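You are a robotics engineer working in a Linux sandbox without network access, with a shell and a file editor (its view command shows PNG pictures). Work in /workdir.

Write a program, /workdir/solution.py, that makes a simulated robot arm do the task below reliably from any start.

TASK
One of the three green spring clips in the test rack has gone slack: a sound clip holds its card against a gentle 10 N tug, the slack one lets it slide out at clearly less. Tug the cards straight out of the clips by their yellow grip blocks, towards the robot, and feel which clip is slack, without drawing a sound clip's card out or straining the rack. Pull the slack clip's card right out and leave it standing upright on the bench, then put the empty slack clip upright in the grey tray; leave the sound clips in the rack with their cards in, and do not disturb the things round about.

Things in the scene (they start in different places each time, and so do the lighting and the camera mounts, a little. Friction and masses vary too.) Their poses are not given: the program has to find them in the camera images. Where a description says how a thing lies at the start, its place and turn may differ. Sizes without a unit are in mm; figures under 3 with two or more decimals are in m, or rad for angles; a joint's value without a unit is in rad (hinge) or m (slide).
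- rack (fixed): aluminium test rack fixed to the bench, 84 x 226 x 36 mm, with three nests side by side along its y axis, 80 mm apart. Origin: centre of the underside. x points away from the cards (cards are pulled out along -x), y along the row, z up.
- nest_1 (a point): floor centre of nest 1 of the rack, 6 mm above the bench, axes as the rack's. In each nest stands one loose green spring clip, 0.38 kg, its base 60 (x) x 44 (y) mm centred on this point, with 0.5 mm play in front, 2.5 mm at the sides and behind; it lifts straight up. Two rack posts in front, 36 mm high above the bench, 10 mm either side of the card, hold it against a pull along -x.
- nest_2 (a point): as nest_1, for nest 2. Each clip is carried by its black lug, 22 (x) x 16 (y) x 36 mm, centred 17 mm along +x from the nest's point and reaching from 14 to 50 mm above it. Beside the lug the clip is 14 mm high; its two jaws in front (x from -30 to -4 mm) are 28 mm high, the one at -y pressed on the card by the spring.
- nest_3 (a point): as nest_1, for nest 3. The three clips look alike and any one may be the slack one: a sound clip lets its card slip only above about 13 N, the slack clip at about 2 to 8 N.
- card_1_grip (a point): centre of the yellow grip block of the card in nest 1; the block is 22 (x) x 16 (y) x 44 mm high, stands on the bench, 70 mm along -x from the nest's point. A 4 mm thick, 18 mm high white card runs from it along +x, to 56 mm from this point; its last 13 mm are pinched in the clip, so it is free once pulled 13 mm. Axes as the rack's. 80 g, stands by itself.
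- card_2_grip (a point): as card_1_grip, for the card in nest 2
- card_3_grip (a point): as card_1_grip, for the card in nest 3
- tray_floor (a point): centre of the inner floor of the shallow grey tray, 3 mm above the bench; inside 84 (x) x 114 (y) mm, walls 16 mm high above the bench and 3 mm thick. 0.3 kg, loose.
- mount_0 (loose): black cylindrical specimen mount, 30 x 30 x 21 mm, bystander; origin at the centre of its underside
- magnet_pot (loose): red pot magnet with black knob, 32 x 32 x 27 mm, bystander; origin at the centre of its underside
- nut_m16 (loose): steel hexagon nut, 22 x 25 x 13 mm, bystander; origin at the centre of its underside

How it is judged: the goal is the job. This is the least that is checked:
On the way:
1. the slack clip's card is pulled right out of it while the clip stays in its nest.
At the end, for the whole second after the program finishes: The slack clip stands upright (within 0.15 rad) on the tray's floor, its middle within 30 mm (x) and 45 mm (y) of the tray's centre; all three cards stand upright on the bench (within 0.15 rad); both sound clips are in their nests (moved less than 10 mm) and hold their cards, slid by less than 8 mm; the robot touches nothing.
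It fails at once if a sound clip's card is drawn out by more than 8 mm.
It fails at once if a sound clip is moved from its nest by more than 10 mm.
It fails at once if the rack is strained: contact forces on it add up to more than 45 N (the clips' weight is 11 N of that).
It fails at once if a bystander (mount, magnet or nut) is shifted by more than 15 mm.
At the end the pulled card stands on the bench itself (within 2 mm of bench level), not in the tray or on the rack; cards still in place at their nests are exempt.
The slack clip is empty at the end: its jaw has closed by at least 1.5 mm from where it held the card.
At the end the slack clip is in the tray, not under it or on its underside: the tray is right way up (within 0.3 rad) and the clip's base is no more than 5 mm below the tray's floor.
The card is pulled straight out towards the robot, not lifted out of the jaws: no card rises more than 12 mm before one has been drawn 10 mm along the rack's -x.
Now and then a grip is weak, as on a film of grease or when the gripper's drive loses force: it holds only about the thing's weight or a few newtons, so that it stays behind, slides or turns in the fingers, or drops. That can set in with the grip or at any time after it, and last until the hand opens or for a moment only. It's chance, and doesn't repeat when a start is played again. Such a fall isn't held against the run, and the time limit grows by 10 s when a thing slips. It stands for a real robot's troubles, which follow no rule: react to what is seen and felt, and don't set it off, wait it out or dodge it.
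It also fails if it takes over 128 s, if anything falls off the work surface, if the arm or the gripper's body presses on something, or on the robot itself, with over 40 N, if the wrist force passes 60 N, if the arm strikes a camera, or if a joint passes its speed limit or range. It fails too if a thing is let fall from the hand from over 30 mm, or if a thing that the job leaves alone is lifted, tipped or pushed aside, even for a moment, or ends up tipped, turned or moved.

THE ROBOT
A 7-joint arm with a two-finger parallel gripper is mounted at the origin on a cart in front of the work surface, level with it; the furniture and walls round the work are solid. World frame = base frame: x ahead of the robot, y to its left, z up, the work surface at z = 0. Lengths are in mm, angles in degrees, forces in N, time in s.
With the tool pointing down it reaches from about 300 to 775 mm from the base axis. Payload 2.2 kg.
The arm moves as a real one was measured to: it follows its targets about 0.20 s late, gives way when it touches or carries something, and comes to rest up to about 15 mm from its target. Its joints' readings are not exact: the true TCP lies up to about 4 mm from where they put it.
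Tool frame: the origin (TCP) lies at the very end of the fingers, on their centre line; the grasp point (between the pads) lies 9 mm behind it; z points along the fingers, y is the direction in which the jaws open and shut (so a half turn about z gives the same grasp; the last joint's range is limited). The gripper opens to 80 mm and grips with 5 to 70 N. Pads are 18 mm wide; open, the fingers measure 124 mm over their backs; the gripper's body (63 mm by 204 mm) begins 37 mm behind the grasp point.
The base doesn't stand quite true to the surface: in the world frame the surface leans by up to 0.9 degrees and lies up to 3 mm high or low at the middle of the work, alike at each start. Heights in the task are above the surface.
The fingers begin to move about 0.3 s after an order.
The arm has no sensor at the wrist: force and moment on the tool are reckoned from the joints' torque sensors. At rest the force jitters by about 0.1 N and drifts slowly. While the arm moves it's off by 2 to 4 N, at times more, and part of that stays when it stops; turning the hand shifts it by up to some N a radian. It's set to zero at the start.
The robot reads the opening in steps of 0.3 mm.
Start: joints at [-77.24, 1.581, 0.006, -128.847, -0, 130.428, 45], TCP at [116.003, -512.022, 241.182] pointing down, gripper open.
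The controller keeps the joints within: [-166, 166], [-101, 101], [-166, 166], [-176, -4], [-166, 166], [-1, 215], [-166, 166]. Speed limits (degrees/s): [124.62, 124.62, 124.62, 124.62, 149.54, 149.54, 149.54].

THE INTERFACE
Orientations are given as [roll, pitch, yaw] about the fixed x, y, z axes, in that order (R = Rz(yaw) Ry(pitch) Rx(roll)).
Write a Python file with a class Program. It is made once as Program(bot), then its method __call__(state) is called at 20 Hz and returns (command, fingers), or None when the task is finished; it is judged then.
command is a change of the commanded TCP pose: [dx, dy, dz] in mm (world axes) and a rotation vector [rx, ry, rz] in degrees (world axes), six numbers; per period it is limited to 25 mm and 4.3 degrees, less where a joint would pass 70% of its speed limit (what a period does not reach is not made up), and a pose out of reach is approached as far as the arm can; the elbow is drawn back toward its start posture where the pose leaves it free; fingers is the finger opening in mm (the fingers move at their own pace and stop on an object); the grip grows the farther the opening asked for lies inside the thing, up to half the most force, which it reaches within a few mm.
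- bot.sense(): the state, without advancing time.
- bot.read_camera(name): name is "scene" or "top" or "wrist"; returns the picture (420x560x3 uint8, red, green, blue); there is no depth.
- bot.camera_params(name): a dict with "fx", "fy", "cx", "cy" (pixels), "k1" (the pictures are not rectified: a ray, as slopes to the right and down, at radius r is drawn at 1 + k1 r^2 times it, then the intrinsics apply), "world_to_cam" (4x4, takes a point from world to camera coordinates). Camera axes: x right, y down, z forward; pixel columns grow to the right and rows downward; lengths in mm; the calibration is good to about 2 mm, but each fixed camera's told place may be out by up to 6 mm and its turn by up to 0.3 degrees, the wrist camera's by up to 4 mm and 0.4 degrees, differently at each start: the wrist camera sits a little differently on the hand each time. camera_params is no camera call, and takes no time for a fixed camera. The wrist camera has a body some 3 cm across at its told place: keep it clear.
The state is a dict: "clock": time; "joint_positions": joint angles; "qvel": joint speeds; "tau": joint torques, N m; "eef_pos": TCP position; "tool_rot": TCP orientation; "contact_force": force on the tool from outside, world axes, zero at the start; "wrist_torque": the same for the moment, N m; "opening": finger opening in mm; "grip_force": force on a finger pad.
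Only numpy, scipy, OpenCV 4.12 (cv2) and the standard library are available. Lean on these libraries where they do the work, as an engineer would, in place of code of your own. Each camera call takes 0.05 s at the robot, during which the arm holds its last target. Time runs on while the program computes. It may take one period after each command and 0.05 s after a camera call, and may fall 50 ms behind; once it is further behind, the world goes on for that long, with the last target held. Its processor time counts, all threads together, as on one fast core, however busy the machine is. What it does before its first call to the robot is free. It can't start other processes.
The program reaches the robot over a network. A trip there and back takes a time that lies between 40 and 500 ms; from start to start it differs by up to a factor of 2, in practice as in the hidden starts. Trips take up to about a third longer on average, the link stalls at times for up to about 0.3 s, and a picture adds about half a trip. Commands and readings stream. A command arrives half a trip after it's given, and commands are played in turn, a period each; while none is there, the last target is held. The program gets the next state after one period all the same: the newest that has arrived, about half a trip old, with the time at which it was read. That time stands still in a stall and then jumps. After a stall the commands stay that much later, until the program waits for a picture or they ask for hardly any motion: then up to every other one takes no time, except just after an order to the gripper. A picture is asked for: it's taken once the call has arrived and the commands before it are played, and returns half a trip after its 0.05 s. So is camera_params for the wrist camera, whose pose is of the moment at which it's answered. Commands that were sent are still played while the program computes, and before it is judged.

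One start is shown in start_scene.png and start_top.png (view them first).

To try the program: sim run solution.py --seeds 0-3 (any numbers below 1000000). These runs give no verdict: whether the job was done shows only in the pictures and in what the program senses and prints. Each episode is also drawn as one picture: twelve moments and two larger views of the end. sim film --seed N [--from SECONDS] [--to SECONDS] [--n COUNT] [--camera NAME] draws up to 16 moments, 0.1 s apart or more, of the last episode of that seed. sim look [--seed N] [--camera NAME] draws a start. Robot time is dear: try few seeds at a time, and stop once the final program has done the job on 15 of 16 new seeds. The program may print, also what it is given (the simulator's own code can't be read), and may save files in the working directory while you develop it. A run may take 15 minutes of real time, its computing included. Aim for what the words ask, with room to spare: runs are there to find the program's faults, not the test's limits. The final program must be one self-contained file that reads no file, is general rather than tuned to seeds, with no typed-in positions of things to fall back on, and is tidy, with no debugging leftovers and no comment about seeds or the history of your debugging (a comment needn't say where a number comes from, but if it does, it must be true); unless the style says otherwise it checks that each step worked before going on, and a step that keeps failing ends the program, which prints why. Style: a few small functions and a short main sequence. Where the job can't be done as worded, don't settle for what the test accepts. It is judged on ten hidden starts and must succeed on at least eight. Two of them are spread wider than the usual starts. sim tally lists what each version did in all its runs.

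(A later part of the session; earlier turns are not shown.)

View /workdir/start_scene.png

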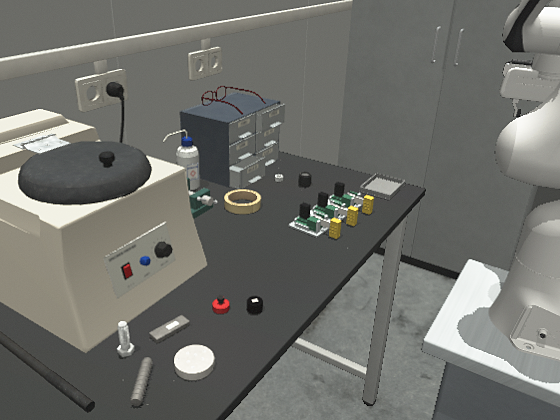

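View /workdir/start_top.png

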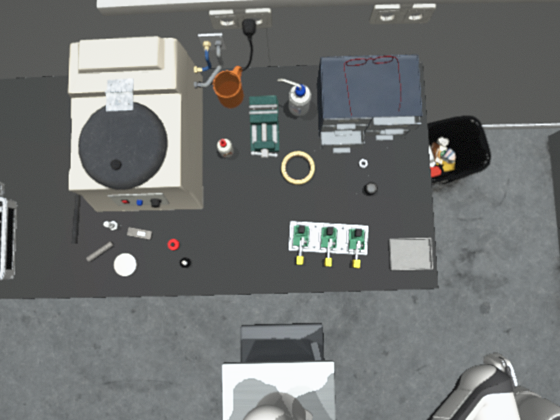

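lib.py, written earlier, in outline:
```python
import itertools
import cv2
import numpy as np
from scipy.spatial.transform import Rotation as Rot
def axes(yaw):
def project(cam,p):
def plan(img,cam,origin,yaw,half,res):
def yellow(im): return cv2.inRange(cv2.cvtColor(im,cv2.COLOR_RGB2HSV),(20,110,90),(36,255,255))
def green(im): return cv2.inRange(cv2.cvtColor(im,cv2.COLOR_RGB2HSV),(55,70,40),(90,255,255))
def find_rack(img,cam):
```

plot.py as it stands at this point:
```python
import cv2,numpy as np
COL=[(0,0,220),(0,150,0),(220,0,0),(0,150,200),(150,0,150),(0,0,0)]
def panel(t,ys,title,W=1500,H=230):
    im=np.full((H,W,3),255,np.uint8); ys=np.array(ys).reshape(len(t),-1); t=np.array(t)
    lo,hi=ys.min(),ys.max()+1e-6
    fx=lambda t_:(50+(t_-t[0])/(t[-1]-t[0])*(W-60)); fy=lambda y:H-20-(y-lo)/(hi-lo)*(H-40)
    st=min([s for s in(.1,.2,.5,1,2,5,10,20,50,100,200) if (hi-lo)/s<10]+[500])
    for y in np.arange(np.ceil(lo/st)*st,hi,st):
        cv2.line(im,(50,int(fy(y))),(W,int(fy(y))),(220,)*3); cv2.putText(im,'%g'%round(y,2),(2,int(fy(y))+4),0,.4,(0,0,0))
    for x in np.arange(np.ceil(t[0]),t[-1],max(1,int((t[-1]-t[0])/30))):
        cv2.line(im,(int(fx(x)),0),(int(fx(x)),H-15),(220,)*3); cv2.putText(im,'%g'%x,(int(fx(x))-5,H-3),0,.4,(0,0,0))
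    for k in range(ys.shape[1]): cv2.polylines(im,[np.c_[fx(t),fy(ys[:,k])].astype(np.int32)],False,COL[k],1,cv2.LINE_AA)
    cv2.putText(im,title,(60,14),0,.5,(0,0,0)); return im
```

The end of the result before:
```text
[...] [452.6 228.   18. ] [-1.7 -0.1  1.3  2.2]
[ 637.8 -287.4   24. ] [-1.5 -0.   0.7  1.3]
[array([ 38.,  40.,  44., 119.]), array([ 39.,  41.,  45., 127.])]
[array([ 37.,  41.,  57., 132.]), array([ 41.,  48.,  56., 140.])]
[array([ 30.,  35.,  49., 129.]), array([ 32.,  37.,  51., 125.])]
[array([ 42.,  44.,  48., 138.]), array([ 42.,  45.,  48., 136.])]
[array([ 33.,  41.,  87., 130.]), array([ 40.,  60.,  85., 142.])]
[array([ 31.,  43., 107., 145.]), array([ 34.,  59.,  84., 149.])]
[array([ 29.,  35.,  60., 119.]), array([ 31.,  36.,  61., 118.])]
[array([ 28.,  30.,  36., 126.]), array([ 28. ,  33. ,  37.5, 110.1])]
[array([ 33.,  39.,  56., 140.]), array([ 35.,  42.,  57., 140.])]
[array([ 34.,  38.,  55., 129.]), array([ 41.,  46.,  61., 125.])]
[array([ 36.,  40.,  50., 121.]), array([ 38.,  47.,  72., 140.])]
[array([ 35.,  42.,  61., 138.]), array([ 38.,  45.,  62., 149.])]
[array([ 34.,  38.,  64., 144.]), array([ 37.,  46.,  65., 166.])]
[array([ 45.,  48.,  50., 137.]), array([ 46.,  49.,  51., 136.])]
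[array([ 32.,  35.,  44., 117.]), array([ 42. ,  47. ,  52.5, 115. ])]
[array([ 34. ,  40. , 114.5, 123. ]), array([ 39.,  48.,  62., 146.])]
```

```bash
cd /workdir; cat > t1.py <<'E'
import pickle,glob
from lib import *
from scipy.optimize import least_squares as ls
np.set_printoptions(precision=2,suppress=True)
o=pickle.load(open(glob.glob('d/start*')[0],'rb'))
cam=dict(o['wrist'][1]);M=np.eye(4);M[:3,:3]=Rot.from_euler('xyz',[-18.36,.01,90.04],degrees=True).as_matrix();M[:3,3]=[68.3,17.8,-92.54];cam['world_to_cam']=np.linalg.inv(M)
def tips(g,guess):
    out=[]
    for (u,v),side in zip(guess,(-1,1)):
        u0,v0=max(u-35,0),v-25
        w=g[v0:v+25,u0:u+35]
        lo,hi=np.percentile(w,[3,85])
        n,lab,st,_=cv2.connectedComponentsWithStats((w<lo+.45*(hi-lo)).astype('u1'),connectivity=4)
        k=1+np.argmax(np.bincount(lab[:,-1 if side<0 else 0],minlength=n)[1:])
        r,c=np.nonzero(lab==k); far=c*side>=(c*side).max()-1
        out.append([c[far].mean()+u0,r[far].mean()+v0])
    return np.array(out)
T=[];ims=[]
for i in [9]+list(range(23,38)):
    im=cv2.imread(f'pics/look_{i}.png');g=cv2.cvtColor(im,cv2.COLOR_BGR2GRAY)
    t=tips(g,[(45,325),(392,325)]);T.append(t);print(t.ravel())
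    im=cv2.resize(im,None,fx=3,fy=3,interpolation=0)
    for q in t: cv2.circle(im,tuple((q*3+1).astype(int)),3,(0,0,255),-1)
    ims.append(np.hstack([im[870:1080,30:250],im[870:1080,1050:1270]]))
cv2.imwrite('m.png',np.vstack([np.hstack(ims[i:i+4]) for i in range(0,16,4)]))
m=np.mean(T,0);print(m,np.std(T,0))
for z in(-16,-17,-18,-19,-20):
  r=ls(lambda p:(project(cam,np.array([[p[0],-p[1],z],[p[0],p[1],z]]))-m).ravel(),[9,50.]);print(z,r.x,r.fun)
l,p=pickle.load(open(sorted(glob.glob('d/p1*'))[-1],'rb'))
print('seed12 80mm',T[12], 'others')
for k,gs in((2,[(45,325),(392,325)]),(3,[(115,325),(325,325)]),(4,[(155,325),(282,325)])):
    print(p[k][3]['opening'],tips(cv2.cvtColor(p[k][1],cv2.COLOR_RGB2GRAY),gs).ravel())
ims=[]
for i in list(range(1,9))+list(range(11,23)):
    im=cv2.imread(f'pics/look_{i}.png')[...,::-1].copy()
    _,c,yaw=find_rack(im,o['top'][1]);c[2]=0
    v,_=plan(im,o['top'][1],c,yaw,(200,200),2); g=v.max(2); lev=np.median(g[100:])
    v[g>lev*1.22]=v[g>lev*1.22]//2+[120,0,0]
    ims.append(cv2.resize(v[::-1,::-1,::-1],None,fx=1.5,fy=1.5))
cv2.imwrite('m2.png',np.vstack([np.hstack(ims[i:i+5]) for i in range(0,20,5)]))
E
python3 t1.py
```

View /workdir/m.png

View /workdir/m2.png

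```text
[ 44.67 330.67 394.4  329.2 ]
[ 31.6  327.2  379.25 326.25]
[ 46.5 327.5 388.2 328.6]
[ 37.5  324.   391.33 322.83]
[ 47.67 312.67 385.25 311.25]
[ 46.6  308.2  390.43 308.71]
[ 37.33 328.33 396.33 326.83]
[ 34.33 323.33 385.25 322.25]
[ 34.75 324.25 383.29 325.43]
[ 43.5  324.   394.38 323.38]
[ 39.6  324.2  377.25 323.25]
[ 50.6  326.2  388.33 326.83]
[ 32.6  322.2  391.33 321.83]
[ 43.5  325.   396.38 325.38]
[ 44.67 327.67 392.25 327.25]
[ 20.67 323.67 379.25 323.25]
[[ 39.76 323.69]
 [388.31 323.28]] [[7.48 5.51]
 [5.98 5.49]]
-16 [ 7.35 50.55] [ 4.06 -0.56  4.03 -0.05]
-17 [ 8.12 49.9 ] [ 3.26 -0.51  3.22  0.01]
-18 [ 8.9  49.24] [ 2.43 -0.45  2.4   0.08]
-19 [ 9.67 48.59] [ 1.57 -0.39  1.56  0.14]
-20 [10.45 47.93] [ 0.7  -0.32  0.69  0.21]
seed12 80mm [[ 32.6  322.2 ]
 [391.33 321.83]] others
80.04 [ 33.6  322.2  390.33 321.83]
40.02 [106.6  322.2  317.22 320.56]
15.87 [150.67 321.83 274.08 310.92]
```

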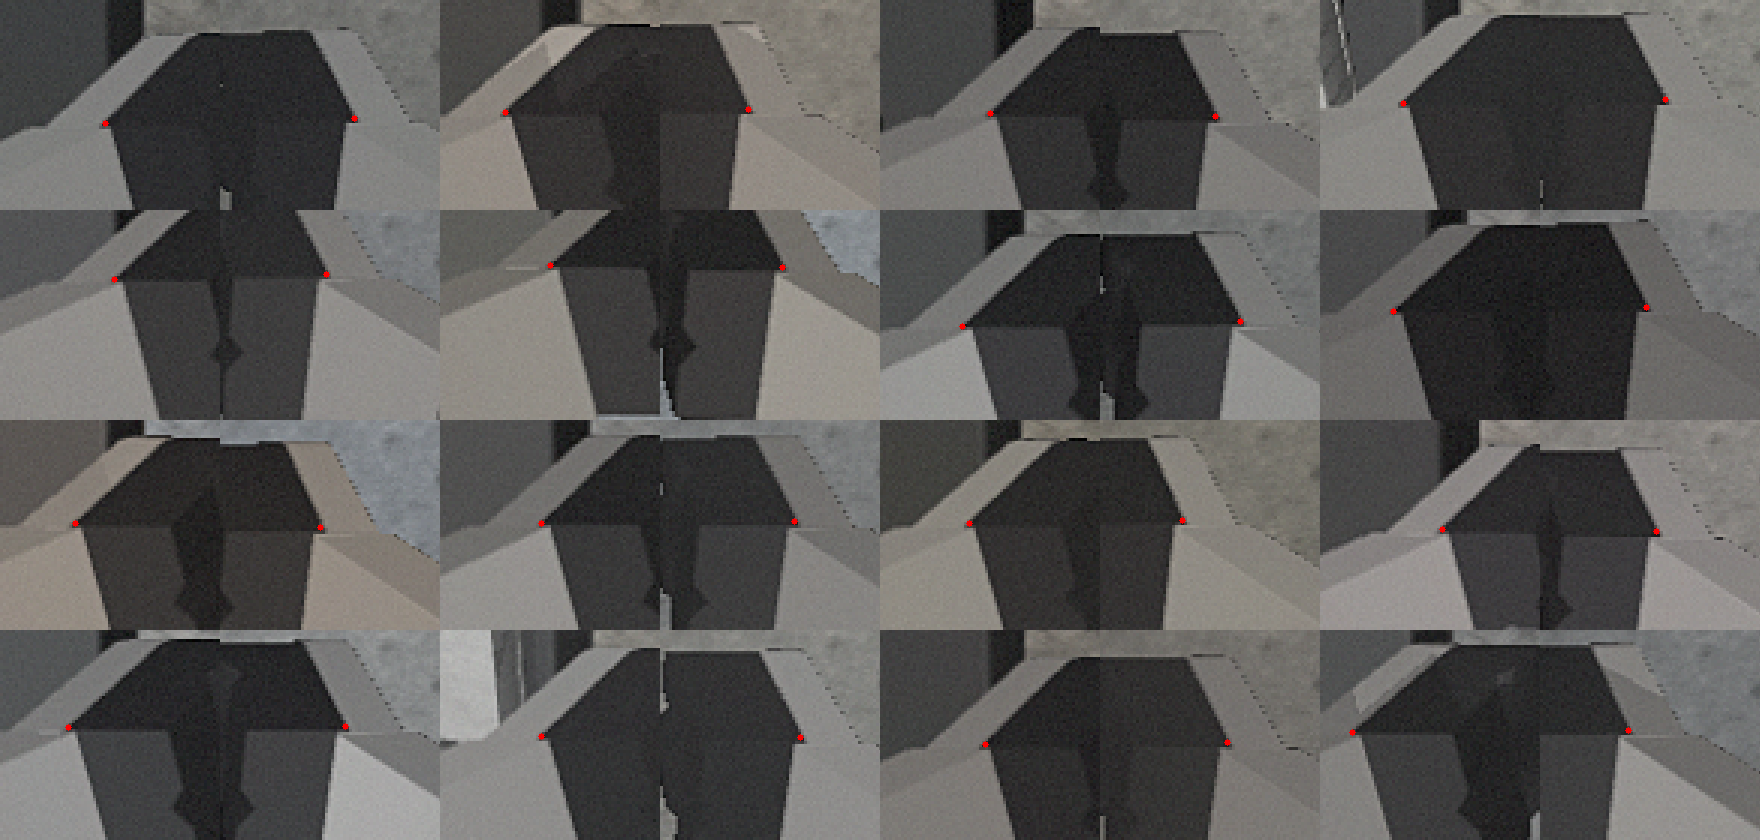

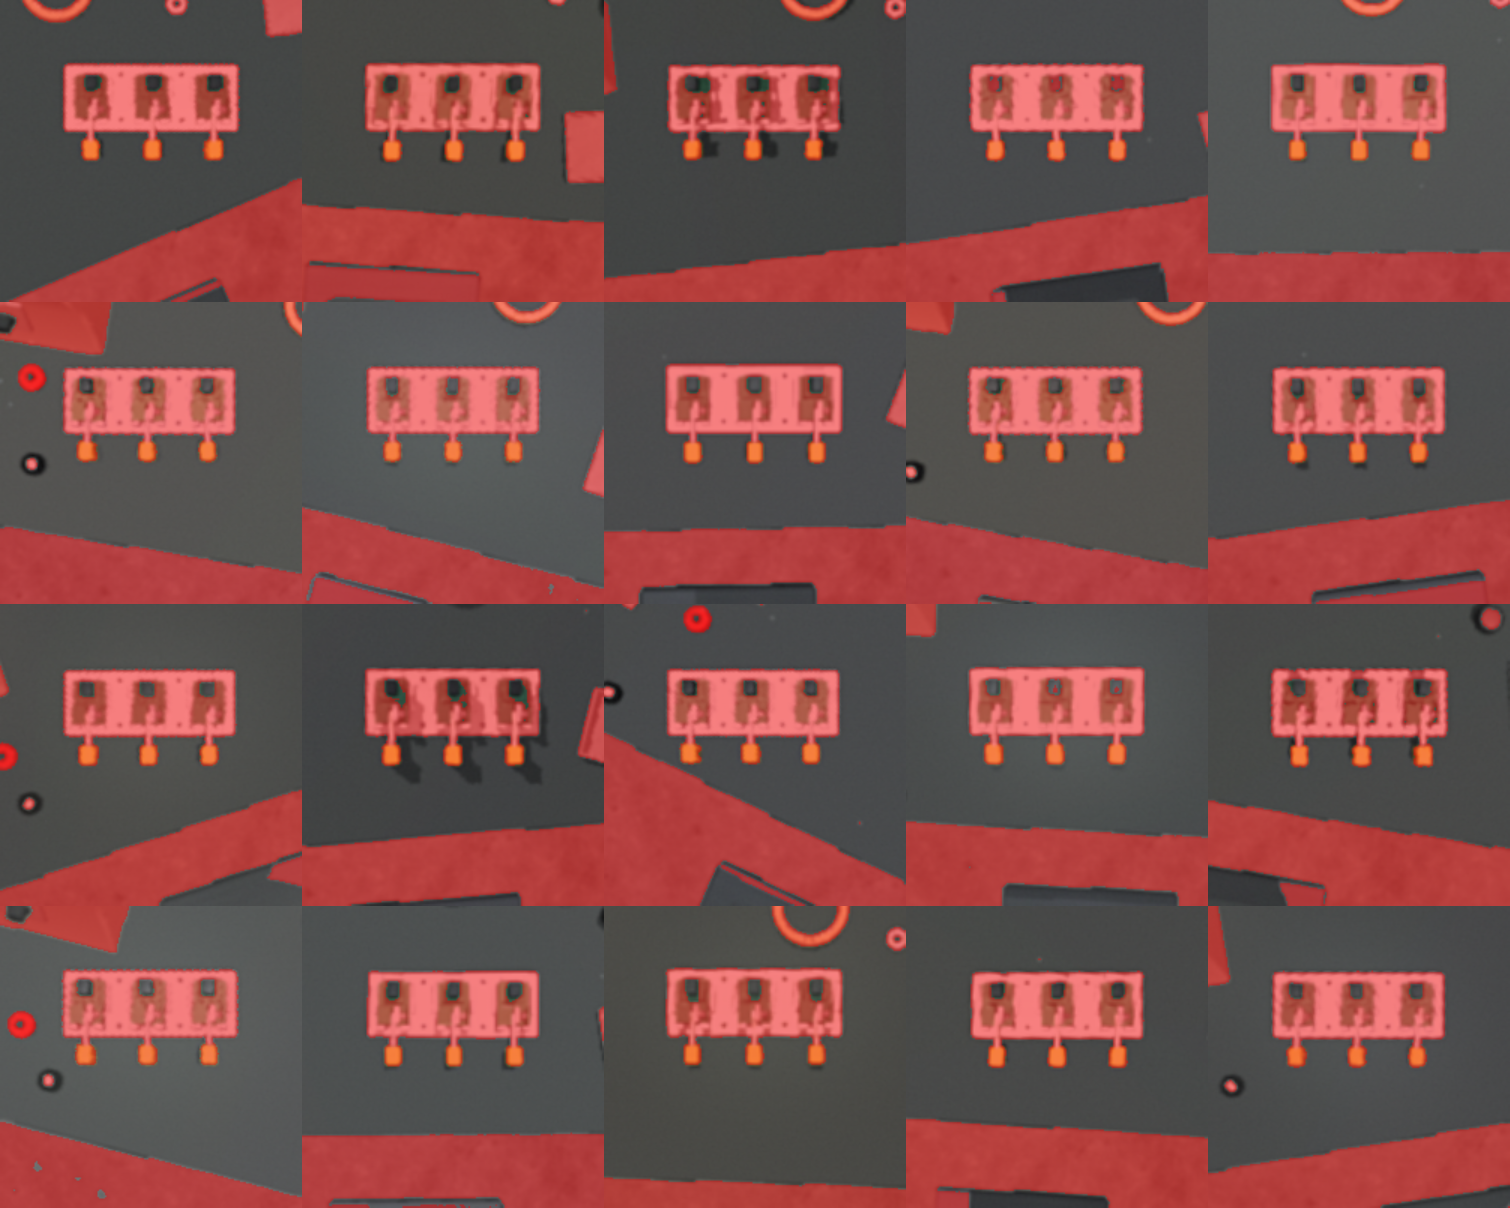

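```bash
cd /workdir; for s in $(seq 100 199); do sim look --seed $s --camera top >/dev/null; done; cat > t2.py <<'E'
import pickle,glob
from lib import *
np.set_printoptions(precision=0,suppress=True)
o=pickle.load(open(glob.glob('d/start*')[0],'rb'));cam=o['top'][1]
g0=cv2.cvtColor(o['top'][0],cv2.COLOR_RGB2GRAY)
tp=g0[150:215,120:215]
out=np.full((500,1100,3),255,'u1');f=lambda p:(int(500-p[1]),int(800-p[0]))
cv2.rectangle(out,f((597,203)),f((800,500)),(0,0,0),2)
for k in range(100):
    im=cv2.imread(f'pics/look_{38+k}.png')[...,::-1].copy()
    _,m,_,(u,v)=cv2.minMaxLoc(cv2.matchTemplate(cv2.cvtColor(im,cv2.COLOR_RGB2GRAY),tp,cv2.TM_CCOEFF_NORMED))
    im=np.roll(im,(150-v,120-u),(0,1))
    a=find_rack(im,cam);b=find_tray(im,cam)
    if a is None or b[0]<.84: print('bad',k,a,b)
    _,c,yaw=a;A=axes(yaw)
    lug=c+A@[87,80,0]
    P=[lug+A@[x,y,0] for x in(-32,32) for y in (-102,-50,0,50,102)];C=lug+A@[83,-3,0]
    d=lambda p:max(605-p[0],207-p[1])
    if min(map(d,P))<25 or d(C)<25: print(100+k,lug,round(np.degrees(yaw)),'body',round(min(map(d,P))),'cam',round(d(C)))
    cv2.line(out,f(c+A@[87,-80,0]),f(lug),(0,150,0));cv2.circle(out,f(lug),3,(0,0,255),-1);cv2.circle(out,f(b[1]),3,(255,0,0),-1)
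    cv2.circle(out,f(c+A@[0,80*np.sign(yaw),0]),3,(0,200,255),-1)
cv2.line(out,f((365,500)),f((365,-600)),(0,0,0))
cv2.imwrite('m.png',out)
E
python3 t2.py
```

View /workdir/m.png

```text
100 [617.  99.  40.] -4 body 9 cam 118
101 [603. 110.  40.] -13 body 5 cam 119
102 [617. 108.  40.] -9 body 4 cam 115
103 [565. 143.  40.] -1 body 6 cam 68
110 [603.  82.  40.] -5 body 25 cam 136
112 [546. 124.  40.] -9 body 12 cam 99
125 [653.  81.  40.] -27 body 21 cam 166
138 [575. 150.  40.] 1 body 0 cam 59
141 [666. 112.  40.] -29 body -10 cam 137
143 [593. 118.  40.] -10 body -6 cam 106
146 [570. 116.  40.] 6 body 13 cam 86
148 [565. 149.  40.] 6 body 13 cam 52
160 [567. 183.  40.] 28 body 10 cam -12
166 [573. 137.  40.] -2 body -4 cam 77
169 [558. 185.  40.] 32 body 20 cam -18
170 [527. 196.  40.] 8 body 46 cam 3
171 [618. 102.  40.] 1 body 3 cam 107
173 [555. 163.  40.] -1 body 17 cam 48
174 [539. 221.  40.] 27 body 16 cam -10
177 [572. 139.  40.] 13 body 13 cam 52
182 [617.  77.  40.] -11 body 24 cam 148
183 [623.  93.  40.] -29 body 9 cam 156
186 [563. 185.  40.] 25 body 13 cam -9
194 [558. 182.  40.] 22 body 17 cam -3
```

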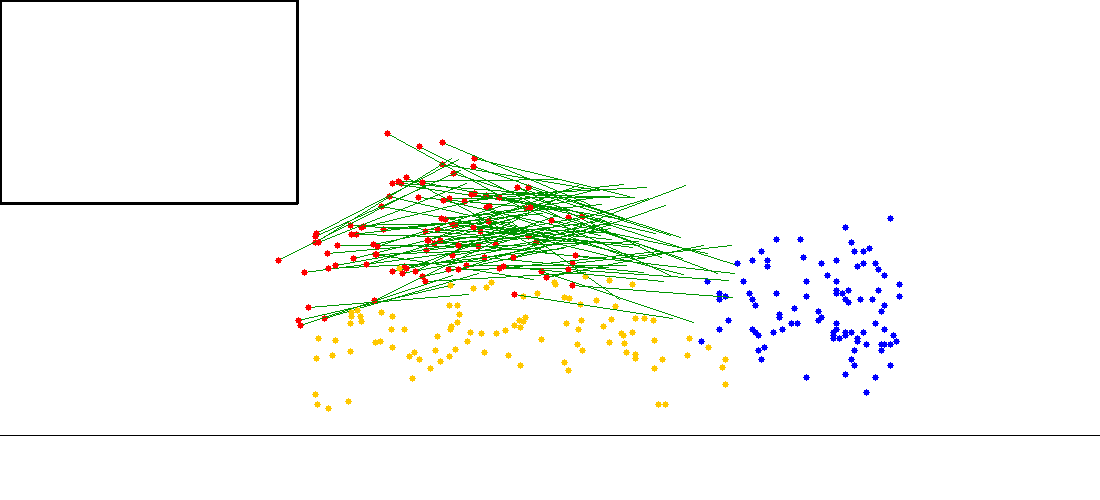

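```bash
cd /workdir; cat > solution.py <<'E'
"""Find the slack spring clip by tugging the cards, pull its card, put the clip in the tray.

Units: mm, degrees, N, s. The hand always points down, so a pose is [x, y, z, yaw]; a thing's
pose is that of the middle of its underside. Steps that take time are generators which yield
one (command, fingers) per control period.
"""
import itertools

import cv2
import numpy as np
from scipy.optimize import least_squares
from scipy.spatial.transform import Rotation

DT = 0.05
TRIES = 4

# The things.
PITCH = 80                        # from nest to nest
CARD_TO_CLIP = (70, 0, 6)         # from a card's grip block to its clip
LUG_X = 17
TRAY_SIZE, TRAY_FLOOR = (90, 120), 3
BLOCK = [((-11, 11), (-8, 8), (0, 44))]
CLIP = [((-30, 30), (-22, 22), (0, 12)), ((-30, -4), (-22, 22), (0, 28))]
YELLOW = ((18, 110, 60), (36, 255, 255))
GREEN = ((55, 70, 25), (90, 255, 255))

# The hand.
OPEN, SHUT = 40, 4
PAD_CORNER = (9, 8.9, -18.4)      # a pad's outer corner on the camera's side; y from the pad's face
WRIST_RANGE = (-110, 200)         # yaw less the bearing from the base that the last joint allows
STICTION = np.array([1.8, 1.5, 0, 0])   # lead of the target that the arm needs before it moves
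OUTLINE = [(x, y) for x in (-32, 32) for y in (-102, -50, 0, 50, 102)] + [(85, -3), (85, -33)]

# The job. Heights are those of the finger tips over the thing's underside.
LOOK_Z, HOVER_Z, BLOCK_Z, LUG_Z, LIFT = 150, 68, 19, 30, 72
TUG, CLEARLY_SLACK, SLIDE = 10.5, 7.5, 3.5
PULL_MIN, PULL_MAX = 20, 36


class Failed(Exception):
    """A step that cannot be completed."""


# ---------------------------------------------------------------- geometry

def axes(yaw):
    return Rotation.from_euler("z", yaw, degrees=True).as_matrix()


def offset(pose, x=0, y=0, z=0, yaw=0):
    """The pose shifted along its own axes, then turned."""
    return pose + np.r_[axes(pose[3]) @ (x, y, z), yaw]


def local(delta, yaw):
    """A world vector or a difference of poses in axes turned by yaw."""
    return np.r_[delta[:3] @ axes(yaw), delta[3:]]


def wrist_allows(pose):
    return WRIST_RANGE[0] < pose[3] - np.degrees(np.arctan2(pose[1], pose[0])) < WRIST_RANGE[1]


def project(cam, points):
    matrix = np.asarray(cam["world_to_cam"])
    p = points @ matrix[:3, :3].T + matrix[:3, 3]
    slope = p[..., :2] / p[..., 2:]
    slope = slope * (1 + cam["k1"] * (slope ** 2).sum(-1, keepdims=True))
    return slope * (cam["fx"], cam["fy"]) + (cam["cx"], cam["cy"])


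def tool_matrix(state):
    matrix = np.eye(4)
    matrix[:3, :3] = Rotation.from_euler("xyz", state["tool_rot"], degrees=True).as_matrix()
    matrix[:3, 3] = state["eef_pos"]
    return matrix


# ---------------------------------------------------------------- vision

def blobs(image, colour, least):
    """Pixel coordinates (column, row) of each patch of the colour with at least that many."""
    mask = cv2.inRange(cv2.cvtColor(image, cv2.COLOR_RGB2HSV), *colour)
    count, labels, stats, _ = cv2.connectedComponentsWithStats(mask)
    return [np.argwhere(labels == i)[:, ::-1] for i in range(1, count)
            if stats[i, cv2.CC_STAT_AREA] >= least]


def plan_view(view, z, step):
    """The picture redrawn on the level z of the work area, and each pixel's world point."""
    image, cam = view
    x, y = np.meshgrid(np.arange(250, 820, step), np.arange(-620, 620, step), indexing="ij")
    points = np.stack([x, y, np.full(x.shape, z)], -1).astype(float)
    return cv2.remap(image, project(cam, points).astype(np.float32), None, cv2.INTER_LINEAR), points


def find_row(view):
    """Rough pose of the middle grip block: three yellow patches in a row at the nests' pitch."""
    image, points = plan_view(view, 38, 2)
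    spots = [points[b[:, 1], b[:, 0]].mean(0) for b in blobs(image, YELLOW, 25) if len(b) < 350]
    rows = [(abs(np.linalg.norm(c - a) - 2 * PITCH) + np.linalg.norm((a + c) / 2 - b), a, b, c)
            for a, b, c in itertools.combinations(sorted(spots, key=lambda p: p[1]), 3)]
    error, a, b, c = min(rows, key=lambda row: row[0], default=[np.inf] * 4)
    if error > 20:
        raise Failed("the three grip blocks are not to be seen")
    return np.r_[(a + b + c)[:2] / 3, 0, np.degrees(np.arctan2(a[0] - c[0], c[1] - a[1]))]


def find_tray(view):
    """Pose of the tray's floor: the best match to a light rectangle of its size on dark."""
    step, half = 2.5, 33
    image, points = plan_view(view, 10, step)
    grey = cv2.cvtColor(image, cv2.COLOR_RGB2GRAY).astype(np.float32)
    grid = np.moveaxis(np.mgrid[-half:half + 1, -half:half + 1], 0, -1) * step
    matches = []
    for yaw in range(-90, 90, 5):
        outside = (np.abs(grid @ axes(yaw)[:2, :2]) - np.divide(TRAY_SIZE, 2)).max(-1)
        template = np.clip(0.5 - outside / step, 0, 1).astype(np.float32)
        _, score, _, (col, row) = cv2.minMaxLoc(cv2.matchTemplate(grey, template, cv2.TM_CCOEFF_NORMED))
        matches.append((score, *points[row + half, col + half, :2], yaw))
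    score, x, y, yaw = max(matches)
    if score < 0.65:
        raise Failed("the tray is not to be seen")
    return np.array([x, y, TRAY_FLOOR, yaw])


def map_bench(view, row, tray):
    """World points that are not bare bench, and those of them that belong to bulky neighbours."""
    image, points = plan_view(view, 0, 2)
    light = image.max(-1)

    def within(pose, half):
        return (np.abs((points - pose[:3]) @ axes(pose[3]))[..., :2] < half).all(-1)

    rack = offset(row, x=50)
    taken = light > 1.25 * np.median(light[within(rack, (100, 200))])
    taken &= ~within(rack, (68, 125))
    taken = cv2.morphologyEx(taken.astype(np.uint8), cv2.MORPH_OPEN, np.ones((3, 3)))
    others = taken * ~within(tray, np.divide(TRAY_SIZE, 2) + 12)
    bulky = cv2.morphologyEx(others, cv2.MORPH_OPEN, np.ones((22, 22)))
    return points[taken > 0], points[bulky > 0]


def outline_misfit(cam, blob, boxes, pose):
    """Pixels by which the boxes at the pose overhang the patch, in twelve directions."""
    angles = np.radians(np.arange(0, 360, 30))
    directions = np.stack([np.cos(angles), np.sin(angles)])
    corners = np.array([corner for box in boxes for corner in itertools.product(*box)])
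    drawn = project(cam, corners @ axes(pose[3]).T + pose[:3])
    return (drawn @ directions).max(0) - (blob @ directions).max(0) - 0.5


def nearest_blob(cam, patches, pose):
    if not patches:
        raise Failed("the wrist camera does not see what it is looking for")
    middle = project(cam, offset(pose, z=20)[:3])
    return min(patches, key=lambda blob: np.linalg.norm(blob.mean(0) - middle))


def fit(misfit, guess, free):
    """The pose with the least misfit, changing only the entries `free` of the guess."""
    basis = np.eye(4)[free]
    result = least_squares(lambda v: misfit(guess + v @ basis), np.zeros(len(free)), loss="soft_l1")
    return guess + result.x @ basis, np.sqrt(np.mean(result.fun ** 2))


def fit_row(view, guess):
    """Pose of the middle grip block from the outlines of all three."""
    image, cam = view
    patches = blobs(image, YELLOW, 200)
    seen = {y: nearest_blob(cam, patches, offset(guess, y=y)) for y in (-PITCH, 0, PITCH)}
    pose, error = fit(lambda p: np.concatenate([outline_misfit(cam, blob, BLOCK, offset(p, y=y))
                                                for y, blob in seen.items()]), guess, [0, 1, 2, 3])
    print("row", pose.round(1), (pose - guess).round(1), round(error, 2))
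    if error > 3:
        raise Failed("the grip blocks do not stand in a row")
    return pose


def fit_block(view, guess):
    image, cam = view
    blob = nearest_blob(cam, blobs(image, YELLOW, 200), guess)
    pose, error = fit(lambda p: outline_misfit(cam, blob, BLOCK, p), guess, [0, 1])
    print("block", local(pose - guess, guess[3]).round(1), round(error, 2))
    if error > 6:
        raise Failed("a card is not standing upright")
    return pose


def block_foot(view, card):
    """How far along the rack's x the foot of the gripped block is; the fingers hide the rest."""
    image, cam = view
    top_row = nearest_blob(cam, blobs(image, YELLOW, 200), card)[:, 1].min()
    return least_squares(lambda x: project(cam, offset(card, x=11 + x[0])[:3])[1] - top_row, [0.0]).x[0]


def fit_clip(view, guess):
    image, cam = view
    blob = nearest_blob(cam, blobs(image, GREEN, 800), guess)
    pose, error = fit(lambda p: outline_misfit(cam, blob, CLIP, p), guess, [0, 1, 3])
    print("clip", local(pose - guess, guess[3]).round(1), round(error, 2))
    if error > 6:
        raise Failed("the slack clip is not standing upright")
    return pose


def pad_corner(grey, near, side):
    """Outermost pixel of a black pad on its grey finger; side is -1 for left, 1 for right."""
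    col, row = np.maximum(near.astype(int) - (35, 25), 0)
    window = grey[row:row + 50, col:col + 70]
    dark, light = np.percentile(window, (3, 85))
    count, labels = cv2.connectedComponents((window < 0.55 * dark + 0.45 * light).astype(np.uint8),
                                            connectivity=4)
    pad = 1 + np.bincount(labels[:, 0 if side > 0 else -1], minlength=count)[1:].argmax()
    pixels = np.argwhere(labels == pad)[:, ::-1]
    reach = side * pixels[:, 0]
    return pixels[reach >= reach.max() - 1].mean(0) + (col, row)


def calibrate_wrist(bot):
    """The wrist camera relative to the tool, shifted to agree with where it sees the pads."""
    grey = cv2.cvtColor(bot.read_camera("wrist"), cv2.COLOR_RGB2GRAY)
    cam, state = dict(bot.camera_params("wrist")), bot.sense()
    cam["world_to_cam"] = cam["world_to_cam"] @ tool_matrix(state)
    x, y, z = PAD_CORNER
    corners = np.array([(x, side * (y + state["opening"] / 2), z) for side in (-1, 1)])
    seen = [pad_corner(grey, near, side) for near, side in zip(project(cam, corners), (-1, 1))]
    shift = least_squares(lambda v: (project(cam, corners + v) - seen).ravel(), np.zeros(3)).x
    print("cal", shift.round(1))
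    if np.abs(shift).max() < 7:
        cam["world_to_cam"][:3, 3] += cam["world_to_cam"][:3, :3] @ shift
    return cam


# ---------------------------------------------------------------- the arm

class Arm:
    """Motion and sensing; keeps the commanded pose, which the interface does not report."""

    def __init__(self, bot):
        self.bot = bot
        self.camera = calibrate_wrist(bot)
        self.state = bot.sense()
        self.target = np.r_[self.state["eef_pos"], self.state["tool_rot"][2]]
        self.fingers = OPEN

    @property
    def pose(self):
        yaw = self.target[3] + (self.state["tool_rot"][2] - self.target[3] + 180) % 360 - 180
        return np.r_[self.state["eef_pos"], yaw]

    @property
    def force(self):
        return np.array(self.state["contact_force"])

    @property
    def holding(self):
        return self.state["opening"] > 12

    def step(self, delta):
        self.target = self.target + delta
        return np.r_[delta[:3], 0, 0, delta[3]], self.fingers

    def nudge(self, delta, yaw):
        """One period's step given in axes turned by yaw."""
        return self.step(local(delta, -yaw))

    def wait(self, seconds):
        for _ in range(round(seconds / DT)):
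            yield self.step(np.zeros(4))

    def rest(self):
        yield from self.wait(0.45)
        for _ in range(30):
            if np.abs(self.state["qvel"]).max() < 1:
                return
            yield from self.wait(DT)

    def shift(self, delta, speed=220):
        seconds = max(np.linalg.norm(delta[:3]) / speed, abs(delta[3]) / 45, 0.4) + 0.25
        phase = np.linspace(0, 1, round(seconds / DT) + 1)
        for share in np.diff(phase ** 2 * (3 - 2 * phase)):
            yield self.step(share * delta)

    def move(self, goal, speed=220):
        yield from self.shift(goal - self.target, speed)

    def settle(self, goal, tolerance):
        """Trim the target until the hand is at the goal; the tolerance is in the goal's axes."""
        yield from self.rest()
        lead = local(self.target - self.pose, goal[3])
        heading = np.clip(lead / STICTION.max(), -1, 1)
        for _ in range(80):
            error = local(goal - self.pose, goal[3])
            wanted = np.sign(error) * (np.abs(error) > tolerance)
            if not wanted.any():
                break
            kick = STICTION * (wanted - heading) * np.abs(wanted)
            heading = np.where(wanted, wanted, heading)
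            yield self.nudge(kick + np.clip(1.2 * error + wanted, -12, 12) * np.abs(wanted) * DT, goal[3])
        print("settle", _, error.round(1), self.state["clock"])
        if np.abs(error).max() > 6:
            raise Failed("the hand cannot get to where it is needed")

    def set_fingers(self, opening):
        self.fingers = opening
        yield from self.wait(0.7)
        for _ in range(40):
            before = self.state
            yield from self.wait(0.1)
            fresh = self.state["clock"] > before["clock"]
            arrived = self.state["opening"] > 30 if opening == OPEN else self.state["opening"] < 26
            if fresh and arrived and (opening == OPEN or before["opening"] - self.state["opening"] < 0.4):
                return
        raise Failed("the fingers do not " + ("open" if opening == OPEN else "close"))

    def view(self):
        """A wrist picture with its camera; the arm has to be at rest."""
        image = self.bot.read_camera("wrist")
        self.state = self.bot.sense()
        world_to_cam = self.camera["world_to_cam"] @ np.linalg.inv(tool_matrix(self.state))
        return image, dict(self.camera, world_to_cam=world_to_cam)

    def look_from(self, pose):
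        yield from self.move(pose)
        yield from self.rest()
        return self.view()

    def grip(self, goal):
        """From straight above the goal, go down and close. Returns the force before contact."""
        drop = np.array([0, 0, goal[2] - self.pose[2], 0])
        yield from self.settle(goal - drop, (4, 3, 9, 3))
        yield from self.shift(np.r_[(goal - self.pose)[:3], 0], 70)
        yield from self.settle(goal, (2.5, 0.8, 2.5, 1.2))
        zero = self.force
        yield from self.set_fingers(SHUT)
        return zero

    def release(self, rise):
        yield from self.set_fingers(OPEN)
        yield from self.shift(np.array([0, 0, rise, 0]), 120)


# ---------------------------------------------------------------- the cards

def grip_card(arm, card):
    """Grip the block found near `card`. Returns its pose and the force before contact."""
    card = fit_block((yield from arm.look_from(offset(card, z=HOVER_Z))), card)
    zero = yield from arm.grip(offset(card, z=BLOCK_Z))
    return card, zero


def tug(arm, card, zero, limit):
    """Pull ever harder until the limit is held or the hand moves. Returns (moved, force)."""
    start, pulls = arm.pose, []
    for _ in range(200):
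        force = local(arm.force - zero, card[3])
        pulls.append(force[0])
        travel = local(start - arm.pose, card[3])[0]
        if travel > SLIDE or min(pulls[-5:]) > limit:
            return travel > SLIDE, np.median(pulls[-5:])
        speed = np.clip(1.3 * (limit + 1 - force[0]), 0, 8)
        give = force[1:] - np.clip(force[1:], -1, 1)
        yield arm.nudge(np.r_[-speed, give, 0] * DT, card[3])
    raise Failed("a tug neither builds up force nor moves the card")


def try_card(arm, card, limit):
    """Force at which the card slides, or infinity if it holds. The hand is left gripping it."""
    for _ in range(TRIES):
        card, zero = yield from grip_card(arm, card)
        if arm.holding:
            foot, unloaded = block_foot(arm.view(), card), arm.target
            moved, force = yield from tug(arm, card, zero, limit)
            print("tug", moved, force.round(1), arm.state["clock"])
            if not moved:
                yield from arm.move(unloaded)
                return np.inf
            yield from arm.rest()
            slid = foot - block_foot(arm.view(), card)
            print("slid", slid.round(1))
            if slid > SLIDE * 0.7:
                return force
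        print("The grip on the card did not hold; gripping again.")
        yield from arm.release(HOVER_Z - BLOCK_Z)
    raise Failed("the fingers keep slipping off a card")


def find_slack(arm, cards):
    """Index of the slack clip, and whether the hand is still gripping its card."""
    for limit in (TUG, TUG + 2):
        forces = []
        for index, card in enumerate(cards):
            force = yield from try_card(arm, card, limit)
            print(f"Card {index + 1}", "holds." if np.isinf(force) else f"slides at {force:.1f} N.")
            forces.append(force)
            last = index == len(cards) - 1 or limit > TUG
            if force < CLEARLY_SLACK or (last and force < min(forces[:-1], default=np.inf)):
                return index, True
            yield from arm.release(HOVER_Z - BLOCK_Z)
        if np.isfinite(min(forces)):
            return int(np.argmin(forces)), False
    raise Failed("all three clips hold their cards")


def pull_length(card, taken):
    """As long a pull as the bare bench in front of the card allows."""
    points = (taken - card[:3]) @ axes(card[3])
    ahead = -points[(np.abs(points[:, 1]) < 8) & (points[:, 0] < 0), 0]
    return np.clip(ahead.min(initial=np.inf) - 14, PULL_MIN, PULL_MAX)


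def pull_out(arm, home, length, gripping):
    """Draw the card `length` from its place, leave it standing, and return a view of the nest."""
    card = home
    for _ in range(TRIES):
        if not gripping:
            card, _ = yield from grip_card(arm, card)
        goal = np.r_[offset(home, x=-length)[:2], arm.pose[2], home[3]]
        yield from arm.shift(np.r_[(goal - arm.pose)[:3], 0], 20)
        yield from arm.settle(goal, (2, 3, 1.5, 3))
        yield from arm.release(HOVER_Z - BLOCK_Z)
        view = yield from arm.look_from(offset(home, x=-20, z=LOOK_Z))
        card = fit_block(view, offset(home, x=-length))
        if local(home - card, home[3])[0] > max(length - 8, PULL_MIN - 4):
            return view
        print("The card stayed behind; gripping again.")
        gripping = False
    raise Failed("the slack clip's card does not come out")


# ---------------------------------------------------------------- the clip

def clearance(pose, bulky):
    outline = np.array([offset(pose, x, y)[:2] for x, y in OUTLINE])
    return np.linalg.norm(outline[:, None] - bulky[:, :2], axis=-1).min(initial=np.inf)


def choose_turn(clip, bulky):
    """Quarter turns of the hand on the lug that keep its body and camera off the neighbours."""
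    turns = [t for t in (0, -90, 90, 180) if wrist_allows(offset(clip, LUG_X, yaw=t))]
    print("clear", [(t, round(clearance(offset(clip, LUG_X, yaw=t), bulky))) for t in turns])
    return max(turns, key=lambda t: min(clearance(offset(clip, LUG_X, yaw=t), bulky), 20))


def on_lug(clip, turn, z=0):
    """The hand's pose when it holds the clip, z higher. Across the lug it must clear the jaws."""
    return offset(clip, LUG_X, 0, LUG_Z + z + (3 if turn % 180 else 0), turn)


def pick_clip(arm, clip, turn):
    """Grip the lug and lift; true if the clip has come along."""
    above = on_lug(clip, turn, 45)
    if turn:
        yield from arm.move(np.r_[arm.target[:3], above[3]])
    yield from arm.move(above)
    yield from arm.rest()
    yield from arm.grip(on_lug(clip, turn))
    yield from arm.shift(np.array([0, 0, LIFT, 0]), 70)
    yield from arm.rest()
    return arm.holding


def carry(arm, goal):
    """Move, but stop if the clip is lost; true if it is still in the hand."""
    for command in arm.move(goal, 180):
        yield command
        if not arm.holding:
            break
    return arm.holding


def set_down(arm, goal):
    """Lower the clip until it is felt to stand. Returns how far above the goal that was."""
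    yield from arm.shift(np.array([0, 0, goal[2] + 36 - arm.pose[2], 0]), 70)
    yield from arm.settle(offset(goal, z=36), (2.5, 2.5, 8, 3))
    yield from arm.rest()
    hanging = arm.force[2]
    for _ in range(120):
        height = arm.pose[2] - goal[2]
        if arm.force[2] - hanging > 6 or height < -10 or not arm.holding:
            break
        yield arm.step(np.array([0, 0, -DT * (20 if height > 16 else 10), 0]))
    print("down", height.round(1), (arm.force[2] - hanging).round(1))
    return height


def put_in_tray(arm, clip, tray, bulky):
    for _ in range(TRIES):
        turn = choose_turn(clip, bulky)
        places = [offset(tray, yaw=t) for t in range(-270, 271, 90)]
        place = min((p for p in places if wrist_allows(on_lug(p, turn))), key=lambda p: abs(p[3] - clip[3]))
        height = np.inf
        if (yield from pick_clip(arm, clip, turn)):
            above = np.r_[on_lug(place, turn)[:2], arm.target[2], place[3] + turn]
            if turn:
                yield from carry(arm, arm.target - np.r_[axes(clip[3])[:, 0] * 60, 0])
            if (yield from carry(arm, above)):
                yield from arm.rest()
                height = yield from set_down(arm, on_lug(place, turn))
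            clip = offset(offset(np.r_[arm.pose[:2], tray[2], arm.pose[3]], yaw=-turn), -LUG_X)
        yield from arm.release(max(clip[2] + LOOK_Z - arm.pose[2], 0))
        view = yield from arm.look_from(offset(offset(clip, yaw=turn), x=-45, z=LOOK_Z))
        clip = fit_clip(view, clip)
        x, y = np.abs(local(clip - tray, tray[3])[:2])
        if x < 20 and y < 35 and height < 8:
            return
        print("The clip is not seated in the tray; taking it again.")
    raise Failed("the slack clip does not get into the tray")


# ---------------------------------------------------------------- the job

def job(arm):
    top = arm.bot.read_camera("top"), arm.bot.camera_params("top")
    rough, tray = find_row(top), find_tray(top)
    taken, bulky = map_bench(top, rough, tray)

    row = fit_row((yield from arm.look_from(offset(rough, x=-20, y=10, z=LOOK_Z))), rough)
    correction = np.r_[(row - rough)[:3], 0]
    cards = [offset(row, y=y) for y in (-PITCH, 0, PITCH)]

    slack, gripping = yield from find_slack(arm, cards)
    length = pull_length(cards[slack] - correction, taken)
    print("length", length, "tray", tray + correction)
    view = yield from pull_out(arm, cards[slack], length, gripping)
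    clip = fit_clip(view, offset(cards[slack], *CARD_TO_CLIP))
    yield from put_in_tray(arm, clip, tray + correction, bulky + correction[:3])
    print(f"Done: clip {slack + 1} was slack and stands in the tray.")


class Program:
    def __init__(self, bot):
        self.arm = Arm(bot)
        self.steps = job(self.arm)

    def __call__(self, state):
        self.arm.state = state
        try:
            return next(self.steps, None)
        except Failed as reason:
            print("Stopped:", reason)
            return None
E
cat > wrap.txt <<'E'

import pickle, hashlib, traceback
_P = Program
class _Bot:
    def __init__(s,b): s.b=b; s.pics=[]
    def sense(s): return s.b.sense()
    def camera_params(s,n): return s.b.camera_params(n)
    def read_camera(s,n):
        im=s.b.read_camera(n); s.pics.append((n,im,s.b.camera_params(n) if n!='wrist' else None,dict(s.b.sense()))); return im
class Program:
    def __init__(s,bot): s.b=_Bot(bot); s.p=_P(s.b); s.log=[]; s.name='%.0f'%abs(bot.camera_params('top')['world_to_cam'][1][3]*10)
    def __call__(s,st):
        try: r=s.p(st)
        except Exception: print(traceback.format_exc()); r=None
        s.log.append((dict(st),s.p.arm.target.copy(),s.p.arm.fingers))
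        if r is None or len(s.log)%400==0: pickle.dump((s.log,s.b.pics,s.p.arm.camera),open('d/r_%s.pkl'%s.name,'wb'))
        if r is None: print('log',s.name)
        return r
E
cat > run.sh <<'E'
cd /workdir; cat solution.py wrap.txt > dev.py; sim run dev.py --seeds $1
E
cat > show.py <<'E'
import sys,pickle
from solution import *
from plot import *
l,p,cam=pickle.load(open('d/r_%s.pkl'%sys.argv[1],'rb'))
t0,t1=(float(sys.argv[2]),float(sys.argv[3])) if len(sys.argv)>2 else (0,999)
l=[x for x in l if t0<x[0]['clock']<t1]
t=[x[0]['clock'] for x in l];A=axes(l[len(l)//3][1][3])
P=np.array([x[0]['eef_pos'] for x in l]);C=np.array([x[1][:3] for x in l]);F=np.array([x[0]['contact_force'] for x in l])
R=Rotation.from_euler('xyz',[x[0]['tool_rot'] for x in l],degrees=True)*Rotation.from_euler('xyz',[[180,0,x[1][3]] for x in l],degrees=True).inv()
Q=(P-np.median(P,0))@A;Q[:,1]=(Q[:,1]+40)%80-40
cv2.imwrite('m.png',np.vstack([panel(t,np.clip(Q,-25,25),'pos'),panel(t,np.clip((C-P)@A,-25,25),'lead'),panel(t,F@A,'F',H=300),panel(t,np.clip(R.as_rotvec(degrees=True)@A,-3,3),'rot',H=160),panel(t,[[x[0]['opening'],x[0]['grip_force']] for x in l],'open',H=160)]))
im=[cv2.putText(x[1][...,::-1].copy(),'%.1f'%x[3]['clock'],(5,20),0,.7,(0,0,255),2) for x in p[1:] if t0<x[3]['clock']<t1]
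while len(im)%4 or not im: im.append(np.zeros((420,560,3),'u1'))
cv2.imwrite('m2.png',cv2.resize(np.vstack([np.hstack(im[i:i+4]) for i in range(0,len(im),4)]),None,fx=.8,fy=.8,interpolation=cv2.INTER_AREA))
E
python3 - <<'E'
import pickle,glob,time
from solution import *
l,p=pickle.load(open(sorted(glob.glob('d/p1*'))[-1],'rb'))
t=time.time();top=p[0][1:3];r=find_row(top);tr=find_tray(top);a,b=map_bench(top,r,tr);print(r,tr,time.time()-t)
row=fit_row(p[2][1:3],r)
for y in(-80,0,80):
    c=offset(row,y=y);fit_block(p[3][1:3],c);k=fit_clip(p[2][1:3],offset(c,*CARD_TO_CLIP));print(pull_length(offset(r,y=y),a),choose_turn(k,b))
print(time.time()-t)
E
```

```text
[411.32417284 132.60223457   0.          26.21665949] [ 452.5 -227.5    3.    10. ] 0.3373122215270996
row [414.9 130.8   3.9  26.3] [ 3.5 -1.8  3.9  0.1] 0.77
block [0.  0.7 0.  0. ] 1.55
clip [0.1 0.6 0.  1.1] 9.11
Traceback (most recent call last):
  File "<stdin>", line 7, in <module>
  File "/workdir/solution.py", line 203, in fit_clip
    raise Failed("the slack clip is not standing upright")
solution.Failed: the slack clip is not standing upright
```

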